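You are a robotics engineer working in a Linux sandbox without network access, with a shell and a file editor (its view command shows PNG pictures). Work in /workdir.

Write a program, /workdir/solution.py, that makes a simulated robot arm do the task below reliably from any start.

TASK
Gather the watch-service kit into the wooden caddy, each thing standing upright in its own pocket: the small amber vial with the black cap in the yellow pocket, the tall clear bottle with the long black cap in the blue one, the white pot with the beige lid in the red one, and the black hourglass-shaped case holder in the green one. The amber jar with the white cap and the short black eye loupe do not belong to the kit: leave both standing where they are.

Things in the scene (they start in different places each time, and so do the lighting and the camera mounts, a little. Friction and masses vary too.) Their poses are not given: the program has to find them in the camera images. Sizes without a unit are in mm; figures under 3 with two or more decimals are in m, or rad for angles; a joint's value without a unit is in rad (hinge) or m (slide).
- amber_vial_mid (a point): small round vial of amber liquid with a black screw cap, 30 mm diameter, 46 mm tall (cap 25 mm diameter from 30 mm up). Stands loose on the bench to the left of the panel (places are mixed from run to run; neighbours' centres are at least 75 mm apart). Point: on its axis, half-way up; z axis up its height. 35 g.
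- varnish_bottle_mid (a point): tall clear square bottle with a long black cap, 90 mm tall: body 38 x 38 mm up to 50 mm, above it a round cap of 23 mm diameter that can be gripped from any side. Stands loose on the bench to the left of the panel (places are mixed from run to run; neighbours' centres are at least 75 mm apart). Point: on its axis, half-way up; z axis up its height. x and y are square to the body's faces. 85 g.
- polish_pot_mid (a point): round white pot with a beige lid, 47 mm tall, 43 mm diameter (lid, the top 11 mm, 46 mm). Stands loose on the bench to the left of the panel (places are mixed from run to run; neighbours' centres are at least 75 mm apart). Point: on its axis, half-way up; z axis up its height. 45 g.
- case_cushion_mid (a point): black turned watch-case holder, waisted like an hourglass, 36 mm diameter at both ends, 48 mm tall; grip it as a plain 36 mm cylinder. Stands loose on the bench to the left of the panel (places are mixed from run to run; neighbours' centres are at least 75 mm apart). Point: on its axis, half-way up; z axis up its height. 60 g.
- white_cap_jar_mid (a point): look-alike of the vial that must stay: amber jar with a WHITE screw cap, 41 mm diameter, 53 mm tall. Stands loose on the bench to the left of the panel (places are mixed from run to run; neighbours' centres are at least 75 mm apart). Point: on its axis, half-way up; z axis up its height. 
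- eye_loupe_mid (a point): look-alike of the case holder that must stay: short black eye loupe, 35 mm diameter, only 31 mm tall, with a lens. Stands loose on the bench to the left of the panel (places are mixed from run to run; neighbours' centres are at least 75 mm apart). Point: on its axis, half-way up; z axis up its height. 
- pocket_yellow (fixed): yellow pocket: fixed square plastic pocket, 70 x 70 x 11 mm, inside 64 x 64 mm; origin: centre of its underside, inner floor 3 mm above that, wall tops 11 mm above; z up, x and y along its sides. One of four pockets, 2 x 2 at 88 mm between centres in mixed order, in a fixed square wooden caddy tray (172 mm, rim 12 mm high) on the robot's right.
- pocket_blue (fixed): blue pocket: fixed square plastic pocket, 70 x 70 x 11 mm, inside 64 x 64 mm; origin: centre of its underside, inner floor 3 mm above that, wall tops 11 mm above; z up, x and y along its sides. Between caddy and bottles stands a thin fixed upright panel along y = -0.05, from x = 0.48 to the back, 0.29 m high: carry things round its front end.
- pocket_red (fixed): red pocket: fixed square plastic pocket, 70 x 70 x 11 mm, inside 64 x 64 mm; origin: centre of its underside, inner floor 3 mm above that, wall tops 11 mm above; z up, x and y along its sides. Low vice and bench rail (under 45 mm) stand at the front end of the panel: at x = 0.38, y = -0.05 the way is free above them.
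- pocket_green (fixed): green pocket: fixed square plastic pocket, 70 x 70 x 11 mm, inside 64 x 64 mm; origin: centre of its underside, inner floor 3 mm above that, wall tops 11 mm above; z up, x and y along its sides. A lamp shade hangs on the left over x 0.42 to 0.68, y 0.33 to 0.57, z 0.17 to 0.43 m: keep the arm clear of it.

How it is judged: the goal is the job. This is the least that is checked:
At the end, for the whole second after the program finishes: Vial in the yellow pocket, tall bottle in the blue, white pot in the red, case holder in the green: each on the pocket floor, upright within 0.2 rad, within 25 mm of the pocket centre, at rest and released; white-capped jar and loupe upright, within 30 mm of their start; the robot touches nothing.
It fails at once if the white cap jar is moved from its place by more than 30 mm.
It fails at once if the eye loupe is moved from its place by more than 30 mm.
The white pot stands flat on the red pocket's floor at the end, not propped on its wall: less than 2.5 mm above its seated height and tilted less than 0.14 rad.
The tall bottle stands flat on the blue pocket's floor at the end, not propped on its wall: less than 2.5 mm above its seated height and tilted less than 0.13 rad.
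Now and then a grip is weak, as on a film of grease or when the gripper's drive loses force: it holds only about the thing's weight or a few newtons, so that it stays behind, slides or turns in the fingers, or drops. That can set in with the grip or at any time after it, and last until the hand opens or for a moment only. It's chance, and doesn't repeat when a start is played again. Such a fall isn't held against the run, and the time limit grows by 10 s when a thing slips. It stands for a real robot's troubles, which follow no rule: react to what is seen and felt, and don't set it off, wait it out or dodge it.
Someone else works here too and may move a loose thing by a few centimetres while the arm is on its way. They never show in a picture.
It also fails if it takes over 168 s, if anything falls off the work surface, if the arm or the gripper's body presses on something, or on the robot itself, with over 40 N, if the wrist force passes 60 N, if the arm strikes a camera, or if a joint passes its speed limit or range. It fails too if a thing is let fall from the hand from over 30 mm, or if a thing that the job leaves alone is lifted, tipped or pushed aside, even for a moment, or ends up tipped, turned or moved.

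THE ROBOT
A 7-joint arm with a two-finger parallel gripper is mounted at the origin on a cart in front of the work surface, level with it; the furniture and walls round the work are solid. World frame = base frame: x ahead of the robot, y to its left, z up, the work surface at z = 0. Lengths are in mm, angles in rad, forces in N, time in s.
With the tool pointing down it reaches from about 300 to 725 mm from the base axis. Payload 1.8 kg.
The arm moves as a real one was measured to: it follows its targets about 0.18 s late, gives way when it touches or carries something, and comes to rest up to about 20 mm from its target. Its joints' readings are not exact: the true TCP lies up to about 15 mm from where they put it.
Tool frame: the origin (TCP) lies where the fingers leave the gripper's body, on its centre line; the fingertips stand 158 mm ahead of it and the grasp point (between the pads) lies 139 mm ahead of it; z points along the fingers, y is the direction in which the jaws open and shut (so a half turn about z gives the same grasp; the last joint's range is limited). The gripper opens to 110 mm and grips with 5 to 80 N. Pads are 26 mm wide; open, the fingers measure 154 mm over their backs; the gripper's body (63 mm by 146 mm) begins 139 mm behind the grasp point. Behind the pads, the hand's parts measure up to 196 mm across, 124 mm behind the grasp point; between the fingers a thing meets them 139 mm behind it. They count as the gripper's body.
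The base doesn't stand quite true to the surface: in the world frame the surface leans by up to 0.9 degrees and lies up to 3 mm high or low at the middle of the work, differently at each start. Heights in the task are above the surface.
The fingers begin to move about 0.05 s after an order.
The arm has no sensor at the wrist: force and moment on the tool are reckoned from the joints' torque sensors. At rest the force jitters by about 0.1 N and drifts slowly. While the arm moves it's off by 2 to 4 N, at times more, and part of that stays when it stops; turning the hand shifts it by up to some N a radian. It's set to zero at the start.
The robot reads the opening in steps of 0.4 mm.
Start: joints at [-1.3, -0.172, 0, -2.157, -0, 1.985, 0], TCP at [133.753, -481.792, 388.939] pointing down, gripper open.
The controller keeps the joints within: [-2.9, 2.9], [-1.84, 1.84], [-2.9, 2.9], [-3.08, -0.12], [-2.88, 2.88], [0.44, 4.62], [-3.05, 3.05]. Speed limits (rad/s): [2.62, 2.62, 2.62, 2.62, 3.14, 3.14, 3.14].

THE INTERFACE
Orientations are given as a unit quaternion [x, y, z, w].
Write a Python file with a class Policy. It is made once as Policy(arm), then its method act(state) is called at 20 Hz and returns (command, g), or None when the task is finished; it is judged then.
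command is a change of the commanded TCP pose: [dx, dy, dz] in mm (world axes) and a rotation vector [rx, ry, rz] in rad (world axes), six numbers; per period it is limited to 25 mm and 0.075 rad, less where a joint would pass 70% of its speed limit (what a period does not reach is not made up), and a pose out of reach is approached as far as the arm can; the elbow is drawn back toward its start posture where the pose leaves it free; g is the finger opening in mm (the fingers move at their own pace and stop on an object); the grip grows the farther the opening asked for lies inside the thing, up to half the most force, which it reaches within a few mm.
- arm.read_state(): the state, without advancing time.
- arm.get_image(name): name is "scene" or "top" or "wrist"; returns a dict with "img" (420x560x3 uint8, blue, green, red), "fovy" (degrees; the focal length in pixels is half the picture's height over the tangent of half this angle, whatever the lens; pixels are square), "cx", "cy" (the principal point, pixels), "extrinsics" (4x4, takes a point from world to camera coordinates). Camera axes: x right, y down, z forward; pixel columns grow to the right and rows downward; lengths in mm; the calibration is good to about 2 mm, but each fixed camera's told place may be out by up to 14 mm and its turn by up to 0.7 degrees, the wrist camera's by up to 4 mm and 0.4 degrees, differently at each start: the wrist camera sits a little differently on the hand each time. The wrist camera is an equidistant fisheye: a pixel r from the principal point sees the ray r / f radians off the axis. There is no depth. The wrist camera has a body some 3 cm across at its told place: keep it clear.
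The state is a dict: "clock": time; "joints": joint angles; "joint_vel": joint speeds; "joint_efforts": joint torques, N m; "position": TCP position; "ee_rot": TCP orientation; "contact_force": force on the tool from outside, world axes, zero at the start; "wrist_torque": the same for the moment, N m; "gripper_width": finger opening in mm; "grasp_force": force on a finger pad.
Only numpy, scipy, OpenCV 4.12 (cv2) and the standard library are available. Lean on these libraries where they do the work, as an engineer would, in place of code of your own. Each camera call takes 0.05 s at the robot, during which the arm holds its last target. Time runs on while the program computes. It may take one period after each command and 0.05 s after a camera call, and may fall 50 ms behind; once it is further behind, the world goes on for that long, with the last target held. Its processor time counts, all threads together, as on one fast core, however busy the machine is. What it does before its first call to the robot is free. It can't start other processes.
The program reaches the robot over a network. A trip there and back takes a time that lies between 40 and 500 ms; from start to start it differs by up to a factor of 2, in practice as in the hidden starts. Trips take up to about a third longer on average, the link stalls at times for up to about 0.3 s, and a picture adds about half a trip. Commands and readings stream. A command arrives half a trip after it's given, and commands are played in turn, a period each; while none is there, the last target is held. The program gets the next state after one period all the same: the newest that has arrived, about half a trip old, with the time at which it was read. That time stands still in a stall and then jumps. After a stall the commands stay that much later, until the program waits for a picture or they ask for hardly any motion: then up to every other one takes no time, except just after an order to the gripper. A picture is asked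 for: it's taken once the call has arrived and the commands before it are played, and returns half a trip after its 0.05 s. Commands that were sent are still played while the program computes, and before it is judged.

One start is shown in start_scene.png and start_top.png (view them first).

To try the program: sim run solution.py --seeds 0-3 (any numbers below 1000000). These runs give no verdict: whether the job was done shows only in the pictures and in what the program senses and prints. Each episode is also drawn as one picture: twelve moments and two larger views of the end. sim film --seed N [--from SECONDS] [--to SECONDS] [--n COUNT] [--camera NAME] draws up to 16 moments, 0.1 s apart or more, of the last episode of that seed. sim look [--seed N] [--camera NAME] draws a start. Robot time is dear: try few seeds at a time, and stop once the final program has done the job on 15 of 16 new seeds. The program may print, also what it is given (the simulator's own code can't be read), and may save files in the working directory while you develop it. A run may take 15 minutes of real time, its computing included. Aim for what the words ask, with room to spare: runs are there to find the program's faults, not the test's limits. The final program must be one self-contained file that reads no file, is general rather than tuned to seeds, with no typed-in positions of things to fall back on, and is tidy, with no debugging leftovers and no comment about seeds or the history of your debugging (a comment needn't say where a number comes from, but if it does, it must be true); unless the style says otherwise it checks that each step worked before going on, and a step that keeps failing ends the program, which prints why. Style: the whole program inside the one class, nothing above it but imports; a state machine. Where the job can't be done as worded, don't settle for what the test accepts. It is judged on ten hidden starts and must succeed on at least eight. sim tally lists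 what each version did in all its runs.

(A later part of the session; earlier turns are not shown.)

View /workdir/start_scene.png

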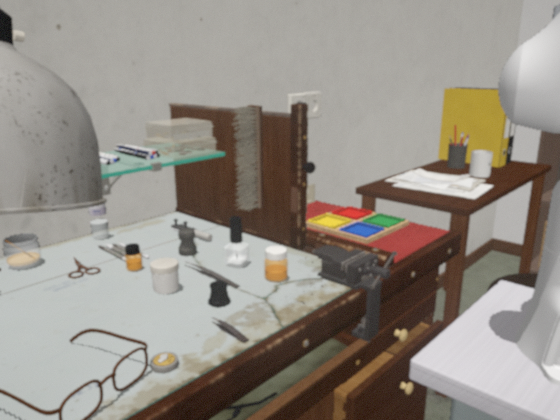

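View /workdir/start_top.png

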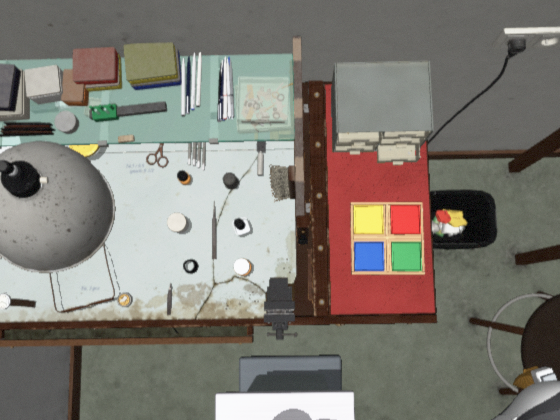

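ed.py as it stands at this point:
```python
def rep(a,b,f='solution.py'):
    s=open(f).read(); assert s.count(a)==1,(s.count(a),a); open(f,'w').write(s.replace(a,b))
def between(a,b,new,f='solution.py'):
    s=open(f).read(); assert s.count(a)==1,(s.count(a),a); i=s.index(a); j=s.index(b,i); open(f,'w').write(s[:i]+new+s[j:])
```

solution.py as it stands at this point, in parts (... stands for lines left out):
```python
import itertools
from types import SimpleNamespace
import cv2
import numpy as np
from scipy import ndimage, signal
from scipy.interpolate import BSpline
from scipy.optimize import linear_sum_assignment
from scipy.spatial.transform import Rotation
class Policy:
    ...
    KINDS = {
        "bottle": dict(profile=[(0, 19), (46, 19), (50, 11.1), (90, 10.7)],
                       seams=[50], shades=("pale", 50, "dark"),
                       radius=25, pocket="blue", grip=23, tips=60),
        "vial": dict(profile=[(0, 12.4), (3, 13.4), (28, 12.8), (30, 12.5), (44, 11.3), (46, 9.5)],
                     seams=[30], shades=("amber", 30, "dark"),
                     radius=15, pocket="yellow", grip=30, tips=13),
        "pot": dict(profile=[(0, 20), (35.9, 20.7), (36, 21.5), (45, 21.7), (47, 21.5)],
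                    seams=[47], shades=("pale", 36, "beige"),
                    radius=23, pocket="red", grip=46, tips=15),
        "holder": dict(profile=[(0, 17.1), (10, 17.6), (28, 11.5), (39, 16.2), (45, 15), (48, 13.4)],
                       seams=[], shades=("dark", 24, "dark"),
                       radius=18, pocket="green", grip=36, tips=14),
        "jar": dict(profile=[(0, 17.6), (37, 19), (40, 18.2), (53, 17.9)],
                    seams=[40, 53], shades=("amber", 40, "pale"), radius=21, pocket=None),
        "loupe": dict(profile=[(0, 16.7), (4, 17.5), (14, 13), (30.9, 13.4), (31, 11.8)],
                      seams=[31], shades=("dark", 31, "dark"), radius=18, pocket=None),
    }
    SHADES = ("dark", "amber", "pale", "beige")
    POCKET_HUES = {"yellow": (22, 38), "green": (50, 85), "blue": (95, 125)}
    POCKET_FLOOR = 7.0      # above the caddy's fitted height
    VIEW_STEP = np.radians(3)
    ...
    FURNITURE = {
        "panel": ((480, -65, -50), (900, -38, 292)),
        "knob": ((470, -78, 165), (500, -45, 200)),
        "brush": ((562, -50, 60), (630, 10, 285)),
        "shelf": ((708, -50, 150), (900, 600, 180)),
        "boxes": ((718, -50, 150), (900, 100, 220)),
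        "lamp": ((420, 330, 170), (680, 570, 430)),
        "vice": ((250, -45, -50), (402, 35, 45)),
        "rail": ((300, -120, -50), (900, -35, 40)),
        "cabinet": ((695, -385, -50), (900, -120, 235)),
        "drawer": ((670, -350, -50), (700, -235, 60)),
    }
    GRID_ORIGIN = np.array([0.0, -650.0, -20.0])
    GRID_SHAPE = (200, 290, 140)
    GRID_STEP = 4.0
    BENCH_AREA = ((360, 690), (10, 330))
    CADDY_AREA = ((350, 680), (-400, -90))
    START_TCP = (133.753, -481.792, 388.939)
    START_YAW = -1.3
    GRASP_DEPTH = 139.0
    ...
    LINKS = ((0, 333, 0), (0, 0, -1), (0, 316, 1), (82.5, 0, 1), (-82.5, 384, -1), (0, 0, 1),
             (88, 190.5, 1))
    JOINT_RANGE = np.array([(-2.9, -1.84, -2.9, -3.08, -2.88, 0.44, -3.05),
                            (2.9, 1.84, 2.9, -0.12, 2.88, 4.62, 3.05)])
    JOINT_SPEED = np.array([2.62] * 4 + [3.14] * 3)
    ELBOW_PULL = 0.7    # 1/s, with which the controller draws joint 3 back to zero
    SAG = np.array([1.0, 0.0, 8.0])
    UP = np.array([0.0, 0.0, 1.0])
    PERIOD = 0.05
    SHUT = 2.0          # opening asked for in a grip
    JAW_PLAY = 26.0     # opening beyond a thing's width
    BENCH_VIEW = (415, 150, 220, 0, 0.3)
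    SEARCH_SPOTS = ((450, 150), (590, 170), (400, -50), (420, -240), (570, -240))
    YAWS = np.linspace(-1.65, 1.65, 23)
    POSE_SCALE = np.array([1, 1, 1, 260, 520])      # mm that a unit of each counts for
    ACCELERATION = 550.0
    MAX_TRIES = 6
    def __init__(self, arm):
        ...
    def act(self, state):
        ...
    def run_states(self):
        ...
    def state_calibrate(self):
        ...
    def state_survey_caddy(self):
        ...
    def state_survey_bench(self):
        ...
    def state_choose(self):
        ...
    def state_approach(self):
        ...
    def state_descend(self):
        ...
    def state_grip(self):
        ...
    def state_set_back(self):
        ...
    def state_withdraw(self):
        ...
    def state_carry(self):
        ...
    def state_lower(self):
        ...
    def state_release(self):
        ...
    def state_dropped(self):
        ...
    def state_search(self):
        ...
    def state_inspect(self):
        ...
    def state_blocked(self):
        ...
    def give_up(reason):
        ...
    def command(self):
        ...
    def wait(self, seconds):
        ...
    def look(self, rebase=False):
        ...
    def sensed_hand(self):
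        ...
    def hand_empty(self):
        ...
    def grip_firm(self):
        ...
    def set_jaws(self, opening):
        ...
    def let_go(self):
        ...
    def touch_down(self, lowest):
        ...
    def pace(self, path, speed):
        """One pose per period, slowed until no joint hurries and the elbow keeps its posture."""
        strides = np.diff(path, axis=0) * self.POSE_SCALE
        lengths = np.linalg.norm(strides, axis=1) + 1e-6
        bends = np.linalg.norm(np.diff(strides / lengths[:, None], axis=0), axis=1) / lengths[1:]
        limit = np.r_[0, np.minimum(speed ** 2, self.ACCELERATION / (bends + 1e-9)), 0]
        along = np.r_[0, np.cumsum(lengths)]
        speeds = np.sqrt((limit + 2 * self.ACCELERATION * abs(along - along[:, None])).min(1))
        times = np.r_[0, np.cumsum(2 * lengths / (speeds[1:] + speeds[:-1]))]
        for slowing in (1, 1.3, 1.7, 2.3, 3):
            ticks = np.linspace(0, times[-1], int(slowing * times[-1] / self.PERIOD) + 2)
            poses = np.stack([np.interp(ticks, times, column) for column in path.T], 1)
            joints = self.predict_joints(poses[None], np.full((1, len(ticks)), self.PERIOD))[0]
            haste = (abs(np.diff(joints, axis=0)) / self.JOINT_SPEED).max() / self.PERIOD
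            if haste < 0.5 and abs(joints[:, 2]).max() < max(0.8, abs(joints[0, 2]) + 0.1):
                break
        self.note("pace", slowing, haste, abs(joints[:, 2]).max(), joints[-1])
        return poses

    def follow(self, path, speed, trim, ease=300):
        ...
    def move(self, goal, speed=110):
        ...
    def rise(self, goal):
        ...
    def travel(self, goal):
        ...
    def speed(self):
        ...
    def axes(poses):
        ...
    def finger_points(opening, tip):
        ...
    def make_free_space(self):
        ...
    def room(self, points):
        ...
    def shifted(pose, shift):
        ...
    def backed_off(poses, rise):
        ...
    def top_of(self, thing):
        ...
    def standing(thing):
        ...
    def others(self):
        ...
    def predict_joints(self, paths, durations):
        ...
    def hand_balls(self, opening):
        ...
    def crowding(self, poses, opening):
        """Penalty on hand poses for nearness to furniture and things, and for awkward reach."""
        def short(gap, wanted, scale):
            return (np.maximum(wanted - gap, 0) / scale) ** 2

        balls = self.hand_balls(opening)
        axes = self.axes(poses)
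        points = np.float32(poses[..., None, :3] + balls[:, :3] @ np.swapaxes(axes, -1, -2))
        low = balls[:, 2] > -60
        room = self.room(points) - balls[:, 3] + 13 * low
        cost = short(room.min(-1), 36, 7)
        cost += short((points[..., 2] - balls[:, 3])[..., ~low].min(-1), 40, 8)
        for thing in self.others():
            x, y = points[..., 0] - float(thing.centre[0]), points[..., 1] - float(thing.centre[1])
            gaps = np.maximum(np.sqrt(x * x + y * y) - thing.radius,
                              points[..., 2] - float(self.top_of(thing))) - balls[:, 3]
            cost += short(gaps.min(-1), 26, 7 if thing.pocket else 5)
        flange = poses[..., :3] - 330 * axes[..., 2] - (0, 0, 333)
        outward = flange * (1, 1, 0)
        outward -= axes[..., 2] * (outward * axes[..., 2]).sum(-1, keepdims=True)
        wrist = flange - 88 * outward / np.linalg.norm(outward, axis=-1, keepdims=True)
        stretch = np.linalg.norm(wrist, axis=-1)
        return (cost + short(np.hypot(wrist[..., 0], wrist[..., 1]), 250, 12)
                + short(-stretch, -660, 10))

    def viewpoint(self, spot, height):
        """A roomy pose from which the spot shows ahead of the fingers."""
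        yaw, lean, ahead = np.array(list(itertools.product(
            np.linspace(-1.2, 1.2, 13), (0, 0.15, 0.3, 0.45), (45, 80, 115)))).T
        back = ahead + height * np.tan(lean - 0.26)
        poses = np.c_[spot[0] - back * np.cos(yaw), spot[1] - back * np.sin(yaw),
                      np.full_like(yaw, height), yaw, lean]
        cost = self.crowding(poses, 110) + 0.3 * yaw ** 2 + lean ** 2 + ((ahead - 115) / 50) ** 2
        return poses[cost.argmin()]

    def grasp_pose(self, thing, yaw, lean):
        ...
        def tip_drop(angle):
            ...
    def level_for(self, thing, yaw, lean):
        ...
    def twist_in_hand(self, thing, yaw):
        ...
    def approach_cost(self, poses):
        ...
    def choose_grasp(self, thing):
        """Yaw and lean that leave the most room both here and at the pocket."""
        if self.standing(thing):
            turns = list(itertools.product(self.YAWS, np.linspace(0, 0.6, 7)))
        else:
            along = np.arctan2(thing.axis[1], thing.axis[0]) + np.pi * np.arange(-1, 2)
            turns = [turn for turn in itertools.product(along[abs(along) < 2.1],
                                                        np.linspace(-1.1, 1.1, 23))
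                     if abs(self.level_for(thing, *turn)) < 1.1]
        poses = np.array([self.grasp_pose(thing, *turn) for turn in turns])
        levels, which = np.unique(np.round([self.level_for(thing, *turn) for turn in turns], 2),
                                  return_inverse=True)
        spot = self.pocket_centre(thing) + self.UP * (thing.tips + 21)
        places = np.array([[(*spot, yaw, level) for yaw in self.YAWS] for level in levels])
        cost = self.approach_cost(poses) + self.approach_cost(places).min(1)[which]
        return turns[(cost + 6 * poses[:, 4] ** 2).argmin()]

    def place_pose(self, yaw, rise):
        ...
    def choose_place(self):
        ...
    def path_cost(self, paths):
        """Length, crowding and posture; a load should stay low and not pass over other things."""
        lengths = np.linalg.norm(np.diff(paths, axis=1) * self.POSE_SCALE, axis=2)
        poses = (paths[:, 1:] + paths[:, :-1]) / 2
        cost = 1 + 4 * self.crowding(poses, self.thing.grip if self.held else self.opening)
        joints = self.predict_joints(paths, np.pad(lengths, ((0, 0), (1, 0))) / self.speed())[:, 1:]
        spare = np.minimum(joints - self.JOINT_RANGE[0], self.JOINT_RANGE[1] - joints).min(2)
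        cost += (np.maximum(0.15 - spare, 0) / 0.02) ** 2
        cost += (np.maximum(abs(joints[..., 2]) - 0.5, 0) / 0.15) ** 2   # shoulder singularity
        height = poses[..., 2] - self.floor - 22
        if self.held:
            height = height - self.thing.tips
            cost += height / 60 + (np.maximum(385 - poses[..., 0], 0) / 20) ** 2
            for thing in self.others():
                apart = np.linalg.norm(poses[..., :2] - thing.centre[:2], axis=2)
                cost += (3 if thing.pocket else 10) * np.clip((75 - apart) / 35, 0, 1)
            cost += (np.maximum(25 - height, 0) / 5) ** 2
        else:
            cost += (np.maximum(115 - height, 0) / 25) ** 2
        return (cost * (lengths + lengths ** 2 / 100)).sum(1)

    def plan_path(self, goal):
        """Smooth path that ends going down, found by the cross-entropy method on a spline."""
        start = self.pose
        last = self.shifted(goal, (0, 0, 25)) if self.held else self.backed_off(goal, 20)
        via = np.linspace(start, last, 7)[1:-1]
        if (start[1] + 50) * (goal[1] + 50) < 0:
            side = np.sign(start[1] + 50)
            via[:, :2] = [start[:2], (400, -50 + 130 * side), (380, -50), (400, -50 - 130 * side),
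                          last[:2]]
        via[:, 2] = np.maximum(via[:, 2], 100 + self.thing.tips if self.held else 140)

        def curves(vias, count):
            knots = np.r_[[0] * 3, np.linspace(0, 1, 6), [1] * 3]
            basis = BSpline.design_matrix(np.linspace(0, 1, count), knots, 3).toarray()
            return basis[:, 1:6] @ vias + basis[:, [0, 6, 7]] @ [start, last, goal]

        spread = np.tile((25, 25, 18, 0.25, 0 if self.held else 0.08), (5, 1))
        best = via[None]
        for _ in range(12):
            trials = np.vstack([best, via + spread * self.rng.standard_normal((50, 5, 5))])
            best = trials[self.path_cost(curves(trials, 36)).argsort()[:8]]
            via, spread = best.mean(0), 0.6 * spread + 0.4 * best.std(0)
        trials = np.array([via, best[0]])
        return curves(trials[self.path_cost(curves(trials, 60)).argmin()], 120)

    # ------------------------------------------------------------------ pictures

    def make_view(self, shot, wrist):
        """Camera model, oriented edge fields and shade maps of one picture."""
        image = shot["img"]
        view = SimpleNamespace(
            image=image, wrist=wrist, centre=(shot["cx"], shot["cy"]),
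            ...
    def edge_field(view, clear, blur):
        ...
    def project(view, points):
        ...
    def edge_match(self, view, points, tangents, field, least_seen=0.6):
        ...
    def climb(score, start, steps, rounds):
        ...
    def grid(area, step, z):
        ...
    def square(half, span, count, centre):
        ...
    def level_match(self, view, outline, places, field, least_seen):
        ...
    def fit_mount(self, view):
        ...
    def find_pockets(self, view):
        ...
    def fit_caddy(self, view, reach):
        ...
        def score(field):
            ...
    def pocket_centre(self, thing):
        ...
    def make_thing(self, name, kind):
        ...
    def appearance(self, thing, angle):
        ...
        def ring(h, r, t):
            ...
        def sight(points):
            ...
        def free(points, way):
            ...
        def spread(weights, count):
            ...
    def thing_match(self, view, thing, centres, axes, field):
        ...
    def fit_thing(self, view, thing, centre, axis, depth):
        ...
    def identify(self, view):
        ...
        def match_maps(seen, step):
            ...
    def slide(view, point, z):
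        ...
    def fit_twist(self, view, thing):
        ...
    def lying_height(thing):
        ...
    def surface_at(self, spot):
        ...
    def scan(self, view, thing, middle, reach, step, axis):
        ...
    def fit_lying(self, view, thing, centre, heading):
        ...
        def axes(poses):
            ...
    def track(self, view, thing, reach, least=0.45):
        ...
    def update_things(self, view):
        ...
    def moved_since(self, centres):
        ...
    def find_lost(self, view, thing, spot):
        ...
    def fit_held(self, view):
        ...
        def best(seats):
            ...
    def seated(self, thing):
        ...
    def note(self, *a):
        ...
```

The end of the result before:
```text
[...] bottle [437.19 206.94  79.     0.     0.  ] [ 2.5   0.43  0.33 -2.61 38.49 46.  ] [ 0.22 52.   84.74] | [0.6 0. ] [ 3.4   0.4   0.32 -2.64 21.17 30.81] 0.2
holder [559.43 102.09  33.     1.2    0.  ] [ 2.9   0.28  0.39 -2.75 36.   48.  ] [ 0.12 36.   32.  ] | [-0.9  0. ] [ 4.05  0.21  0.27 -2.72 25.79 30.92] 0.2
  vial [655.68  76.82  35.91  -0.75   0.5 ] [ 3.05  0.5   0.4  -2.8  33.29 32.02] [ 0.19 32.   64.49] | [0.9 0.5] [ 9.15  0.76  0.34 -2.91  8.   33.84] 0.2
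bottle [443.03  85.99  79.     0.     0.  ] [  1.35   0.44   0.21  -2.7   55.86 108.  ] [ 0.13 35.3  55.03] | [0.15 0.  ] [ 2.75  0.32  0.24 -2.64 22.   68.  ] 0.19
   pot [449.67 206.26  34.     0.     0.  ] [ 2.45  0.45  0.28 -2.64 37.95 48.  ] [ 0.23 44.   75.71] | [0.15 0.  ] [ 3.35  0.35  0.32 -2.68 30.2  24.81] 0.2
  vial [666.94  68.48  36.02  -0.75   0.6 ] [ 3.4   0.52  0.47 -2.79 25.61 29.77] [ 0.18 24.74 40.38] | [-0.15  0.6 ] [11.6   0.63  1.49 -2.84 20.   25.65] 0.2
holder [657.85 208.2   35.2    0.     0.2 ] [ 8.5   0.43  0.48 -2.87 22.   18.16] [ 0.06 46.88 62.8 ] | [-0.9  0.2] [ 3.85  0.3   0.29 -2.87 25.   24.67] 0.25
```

```bash
cd /workdir; python3 - <<'E'
from ed import *
between("        stretch = np.linalg.norm(wrist","    def viewpoint",'''        stretch, span = np.linalg.norm(wrist, axis=-1), np.hypot(wrist[..., 0], wrist[..., 1])
        forearm = (np.arctan2(wrist[..., 2], span) - 0.212
                   - np.arccos(np.clip((stretch ** 2 + 393 ** 2 - 327 ** 2) / (786 * stretch), -1, 1)))
        fingers = np.arctan2(axes[..., 2, 2], (axes[..., :2, 2] * wrist[..., :2]).sum(-1) / span)
        return (cost + short(span, 250, 12) + short(-stretch, -660, 10)
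                + short(forearm - fingers, 0.35, 0.12))     # a straight wrist cannot tilt sideways

''')
rep('''        joints = self.predict_joints(paths, np.pad(lengths, ((0, 0), (1, 0))) / self.speed())[:, 1:]
''','''        joints = self.predict_joints(paths, np.pad(lengths, ((0, 0), (1, 0))) / self.speed())
        haste = (abs(np.diff(joints, axis=1)) / self.JOINT_SPEED).max(2) * self.speed() / (lengths + 1)
        cost += (np.maximum(haste - 0.45, 0) / 0.1) ** 2
        joints = joints[:, 1:]
''')
rep('''            cost += (np.maximum(25 - height, 0) / 5) ** 2
''','''            cost += (np.maximum(25 - height, 0) / 5) ** 2
            cost += 6 * np.minimum(abs(poses[..., 4] - self.held.level), 0.4)
''')
rep("a load should stay low and not pass over other things","a load should stay low, upright and off other things")
rep('''                          last[:2]]
''','''                          last[:2]]
            via[1:4, 4] = np.clip(via[1:4, 4], -0.1, 0.35)
''')
between("        spread = np.tile((25","    # ------------------------------------------------------------------ pictures",'''        best = via[None]
        for _ in range(3):
            spread = np.tile((25, 25, 18, 0.25, 0.06), (5, 1))
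            for _ in range(12):
                trials = np.vstack([best, via + spread * self.rng.standard_normal((50, 5, 5))])
                best = trials[self.path_cost(curves(trials, 40)).argsort()[:8]]
                via, spread = best.mean(0), 0.6 * spread + 0.4 * best.std(0)
            path = curves(best[0], 120)
            crowding = self.crowding(path, self.thing.grip if self.held else self.opening)
            if crowding.max() < 0.5 + max(crowding[0], crowding[-1]) / 3:
                break
        return path

''')
rep("np.linspace(0, 0.6, 7)","np.linspace(0, 0.56, 8)")
rep("for slowing in (1, 1.3, 1.7, 2.3, 3)","for slowing in (1, 1.25, 1.6, 2.2, 3)")
E
sed -i 's/range(7):/range(16):/' t4.py; OMP_NUM_THREADS=1 python3 t4.py | grep -E "^ *[a-z]+ \[ ?6"
```

```text
   pot [660.76  77.51  38.    -0.75   0.56] [ 3.15  0.55  0.47 -2.8  24.6  29.49] [ 0.2  24.33 31.19] | [1.05 0.56] [ 4.3   0.66  0.48 -2.8  21.01 21.73] 0.21
  vial [662.47  97.17  35.56  -0.45   0.4 ] [ 3.25  0.53  0.48 -2.76 36.88 29.49] [ 0.19 32.   18.95] | [1.35 0.4 ] [ 3.85  0.59  0.45 -2.9  19.83 31.47] 0.2
bottle [653.83  66.59  83.    -0.75   0.56] [ 3.15  0.53  0.44 -2.79 26.   46.  ] [ 0.21 18.87 85.35] | [1.35 0.56] [ 4.7   0.65  0.44 -2.76 22.2  24.2 ] 0.19
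  vial [667.1  235.9   35.12   0.3    0.32] [ 3.75  0.54  0.44 -2.77 29.07 48.  ] [ 0.17 28.   66.58] | [0.6  0.32] [ 3.85  0.57  0.42 -2.89 21.   24.04] 0.19
   pot [656.84  86.92  38.    -0.75   0.56] [ 2.95  0.54  0.44 -2.79 24.41 43.76] [ 0.18 33.29 27.93] | [1.05 0.56] [ 4.3   0.63  0.46 -2.9  23.62 18.37] 0.54
  vial [655.68  76.82  36.    -0.75   0.56] [ 3.05  0.49  0.37 -2.81 26.17 35.52] [ 0.17 30.53 61.64] | [0.75 0.56] [ 4.9   0.59  0.41 -2.85 26.83 32.71] 0.2
  vial [666.94  68.48  36.    -0.75   0.56] [ 3.4   0.51  0.43 -2.8  31.24 25.89] [ 0.16 24.   41.6 ] | [1.2  0.56] [ 4.45  0.64  0.5  -2.88 23.65 23.43] 0.2
holder [657.85 208.2   34.83   0.     0.16] [ 3.4   0.54  0.47 -2.81 25.08 29.81] [ 0.18 40.   64.3 ] | [-0.75  0.16] [ 3.8   0.27  0.32 -2.87 21.62 26.23] 0.2
holder [654.19 102.82  36.12  -0.45   0.32] [ 3.2   0.52  0.46 -2.76 26.32 35.57] [ 0.2 32.  14.9] | [0.45 0.32] [ 3.45  0.63  0.4  -2.88 24.33 21.71] 0.17
bottle [650.33 219.72  79.     0.     0.  ] [ 2.85  0.44  0.45 -2.69 25.08 44.  ] [ 0.17 36.   78.27] | [0.45 0.  ] [ 3.85  0.41  0.33 -2.62 19.   24.48] 0.18
bottle [661.24  80.06  82.86  -0.6    0.48] [ 2.8   0.51  0.41 -2.77 28.23 46.  ] [ 0.21 29.73 85.77] | [0.3  0.48] [ 3.9   0.65  0.38 -2.78 18.   39.7 ] 0.19
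  vial [655.53  68.9   35.86  -0.75   0.48] [ 2.8   0.51  0.45 -2.78 28.64 44.  ] [ 0.17 24.   66.84] | [0.75 0.48] [ 4.05  0.63  0.49 -2.87 25.3  25.6 ] 0.21
holder [663.7  204.88  34.83   0.     0.16] [ 2.95  0.43  0.41 -2.74 26.93 29.98] [ 0.18 36.   53.8 ] | [0.75 0.16] [ 3.7   0.46  0.33 -2.86 21.05 24.76] 0.2
  vial [658.38  66.61  35.86  -0.75   0.48] [ 3.15  0.51  0.38 -2.78 23.32 30.09] [ 0.19 20.   41.77] | [0.75 0.48] [ 3.75  0.68  0.45 -2.82 25.08 24.27] 0.2
holder [661.15  84.96  37.    -0.75   0.56] [ 2.75  0.53  0.47 -2.74 22.63 48.  ] [ 0.19 32.   26.86] | [0.9  0.56] [ 4.7   0.7   0.41 -2.86 27.22 26.61] 0.55
   pot [655.54 222.21  37.12   0.3    0.32] [ 4.25  0.53  0.39 -2.81 34.71 29.98] [ 0.18 40.   50.26] | [0.6  0.32] [ 4.3   0.5   0.28 -2.89 22.22 24.74] 0.21
   pot [657.32  65.57  38.    -0.9    0.56] [ 3.2   0.54  0.44 -2.77 23.32 37.29] [ 0.18 17.89 23.46] | [0.75 0.56] [ 4.35  0.57  0.47 -2.86 20.   23.45] 0.59
bottle [654.23 204.06  79.     0.     0.  ] [ 3.25  0.51  0.48 -2.76 29.34 46.  ] [  0.18  40.   101.55] | [-0.15  0.  ] [ 3.3   0.33  0.33 -2.63 22.   29.92] 0.21
  vial [660.44 219.08  33.83   0.     0.16] [ 3.25  0.45  0.4  -2.7  34.   28.01] [ 0.18 36.   72.65] | [0.9  0.16] [ 3.85  0.5   0.32 -2.84 23.55 32.42] 0.21
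  vial [662.65 214.77  33.83   0.     0.16] [ 2.85  0.39  0.36 -2.73 30.   30.12] [ 0.15 36.   49.32] | [0.45 0.16] [ 3.7   0.52  0.34 -2.84 30.22 24.43] 0.2
```

```bash
cd /workdir; cat > go.sh <<'E'
cat solution.py devtail.py $2 > dev.py; sim run dev.py --seeds $1 | grep -v drawn | tee out.txt
for f in $(grep -o '/workdir/d/r_[0-9_]*' out.txt); do python3 summ.py $f.txt; done
E
cat > summ.py <<'E'
import sys,re
t=open(sys.argv[1]).read();L=t.split('\n');print(sys.argv[1][-8:])
num=lambda s:[float(x) for x in re.findall(r'(?<![a-z\d])-?\d+\.?\d*',s)]
print('  touch',[(l.split()[3][0],l.split()[2][0],*map(round,num(l)[1:4])) for l in L if ' touch ' in l])
print('  seat',[(l.split()[2][0],*map(round,num(l)[1:3])) for l in L if ' seated ' in l])
print('  heldq',[round(num(l)[7],2) for l in L if ' held ' in l])
print('  room',[round(float(l.split('room')[1].split()[0])) for l in L if ' path ' in l],'q3max',max(abs(num(l.split(' q ')[1])[2]) for l in L if ' pic ' in l))
cur=None;qs={};first=False
for l in L:
    if ' == ' in l: cur=l.split()[3]
    if ' pic ' in l: first=True
    if ' track %s '%cur in l and first: qs.setdefault(cur,[]).append(num(l)[4]);first=False
print('  q',qs)
for l in L:
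    if re.search('REBASE|caddy False|turned| lost |ident False',l): print('  ',l[:200])
E
bash go.sh 2-5
```

```text
seed 2: ran (85.09 s, 6.0 s of it while the program computed)
  peaks (forces smoothed over 0.04 s; joint_speed as a share of its limit): {'wrist_N': 7.72, 'joint_speed': 0.45}; upsets: ['amber_vial was moved 19 mm at 5.8 s']
  printed:
    /workdir/d/r_1799218087_1604
    done: all four things stand in their pockets
    cali surv surv |7 appr desc grip carr lowe rele |23 appr desc grip carr lowe rele |41 appr desc grip carr lowe rele |63 appr desc grip carr lowe rele |81 insp
seed 3: ran (96.78 s, 7.05 s of it while the program computed)
  peaks (forces smoothed over 0.04 s; joint_speed as a share of its limit): {'wrist_N': 5.46, 'joint_speed': 0.47}; upsets: ['amber_vial was moved 25 mm at 8.6 s']
  printed:
    /workdir/d/r_1799218087_1607
    the bottle slips as it is lifted: setting it back
    done: all four things stand in their pockets
    cali surv surv |7 appr desc grip carr lowe rele |23 appr desc grip set_ with appr desc grip carr lowe rele |53 appr desc grip carr lowe rele |74 appr desc grip carr lowe rele |93 insp
seed 4: ran (88.45 s, 7.3 s of it while the program computed)
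  peaks (forces smoothed over 0.04 s; joint_speed as a share of its limit): {'wrist_N': 6.83, 'joint_speed': 0.47}
  printed:
    /workdir/d/r_1799218087_1606
    done: all four things stand in their pockets
    cali surv surv |7 appr desc grip carr lowe rele |25 appr desc grip carr lowe rele |43 appr desc grip carr lowe rele |63 appr desc grip carr lowe rele |84 insp
seed 5: ran (82.19 s, 5.92 s of it while the program computed)
  peaks (forces smoothed over 0.04 s; joint_speed as a share of its limit): {'wrist_N': 7.07, 'joint_speed': 0.43}
  printed:
    /workdir/d/r_1799218087_1610
    done: all four things stand in their pockets
    cali surv surv |7 appr desc grip carr lowe rele |24 appr desc grip carr lowe rele |42 appr desc grip carr lowe rele |59 appr desc grip carr lowe rele |78 insp
4 run
1604.txt
  touch [('v', 'T', 2, 0, 0), ('h', 'T', 4, 1, 2), ('p', 'T', 5, -1, 6), ('b', 'T', 5, 2, 0)]
  seat [('v', 1, -1), ('h', 3, 1), ('p', 4, 1), ('b', 4, 4), ('b', 5, 2), ('v', 2, 0), ('p', 4, 1), ('h', 3, 1)]
  heldq [0.71, 0.72, 0.7, 0.69, 0.68, 0.65, 0.64, 0.79, 0.93, 0.9, 0.89, 0.92, 0.71, 0.65, 0.66]
  room [80, 30, 60, 25, 36, 19, 26, 22, 27, 31, 91] q3max 0.43
  q {'vial': [0.87, 0.81, 0.78, 0.82], 'holder': [0.96, 0.96, 0.94, 0.95], 'pot': [0.9, 0.88, 0.91, 0.87], 'bottle': [0.97, 0.96, 0.93, 0.97, 0.82]}
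1607.txt
  touch [('p', 'T', 3, 2, 3), ('b', 'F', 87, 527, -2), ('b', 'T', 5, 0, -1), ('h', 'T', 1, 0, 1), ('v', 'T', 4, 0, 4)]
  seat [('p', 4, 3), ('b', 3, 1), ('h', 1, 1), ('v', 3, 3), ('b', 2, 0), ('v', 4, 1), ('p', 4, 2), ('h', 1, 0)]
  heldq [0.81, 0.78, 0.71, 0.74, 0.63, 0.65, 0.64, 0.63, 0.67, 0.67, 0.59, 0.6, 0.7, 0.69, 0.67]
  room [104, 26, 51, 25, 36, 36, 36, 23, 30, 20, 23, 20, 126] q3max 0.58
  q {'pot': [0.89, 0.86, 0.81, 0.88], 'bottle': [0.9, 0.95, 0.92, 0.93, 0.98, 1.02, 0.95, 0.98], 'holder': [0.9, 0.86, 0.83, 0.93], 'vial': [0.85, 0.87, 0.91, 0.88, 0.93]}
1606.txt
  touch [('p', 'T', 5, -1, 7), ('b', 'T', 3, 1, 5), ('h', 'T', 4, -1, -1), ('v', 'T', 1, 1, 2)]
  seat [('p', 5, -2), ('b', 2, 4), ('h', 4, -2), ('v', 0, 2), ('b', 2, 2), ('v', -1, 2), ('p', 5, -1), ('h', 3, -1)]
  heldq [0.98, 0.94, 0.92, 0.67, 0.68, 0.66, 0.68, 0.86, 0.58, 0.61, 0.63, 0.78, 0.82, 0.89, 0.88]
  room [72, 29, 92, 15, 22, 21, 22, 13, 20, 22, 92] q3max 0.43
  q {'pot': [0.66, 0.88, 0.94, 1.01], 'bottle': [0.97, 0.96, 0.95, 0.91], 'holder': [0.93, 0.98, 0.96, 0.53], 'vial': [0.75, 0.81, 0.88, 0.78, 0.85]}
1610.txt
  touch [('h', 'T', 2, -1, 7), ('v', 'T', 4, -1, 1), ('b', 'T', 4, -1, -2), ('p', 'T', 3, -1, 4)]
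  seat [('h', 1, -1), ('v', 4, -2), ('b', 3, -1), ('p', 2, -1), ('b', 3, 0), ('v', 6, 1), ('p', 2, -1), ('h', 2, -2)]
  heldq [0.78, 0.83, 0.83, 0.84, 0.79, 0.77, 0.78, 0.77, 0.87, 0.88, 0.87, 0.88, 0.8, 0.8, 0.8, 0.79]
  room [72, 29, 73, 21, 38, 22, 25, 20, 30, 24, 96] q3max 0.44
  q {'holder': [0.92, 0.94, 0.97, 1.03], 'vial': [0.98, 0.98, 0.88, 0.97], 'bottle': [0.96, 1.0, 0.98, 0.99], 'pot': [0.91, 0.89, 0.84, 0.89, 0.87]}
```

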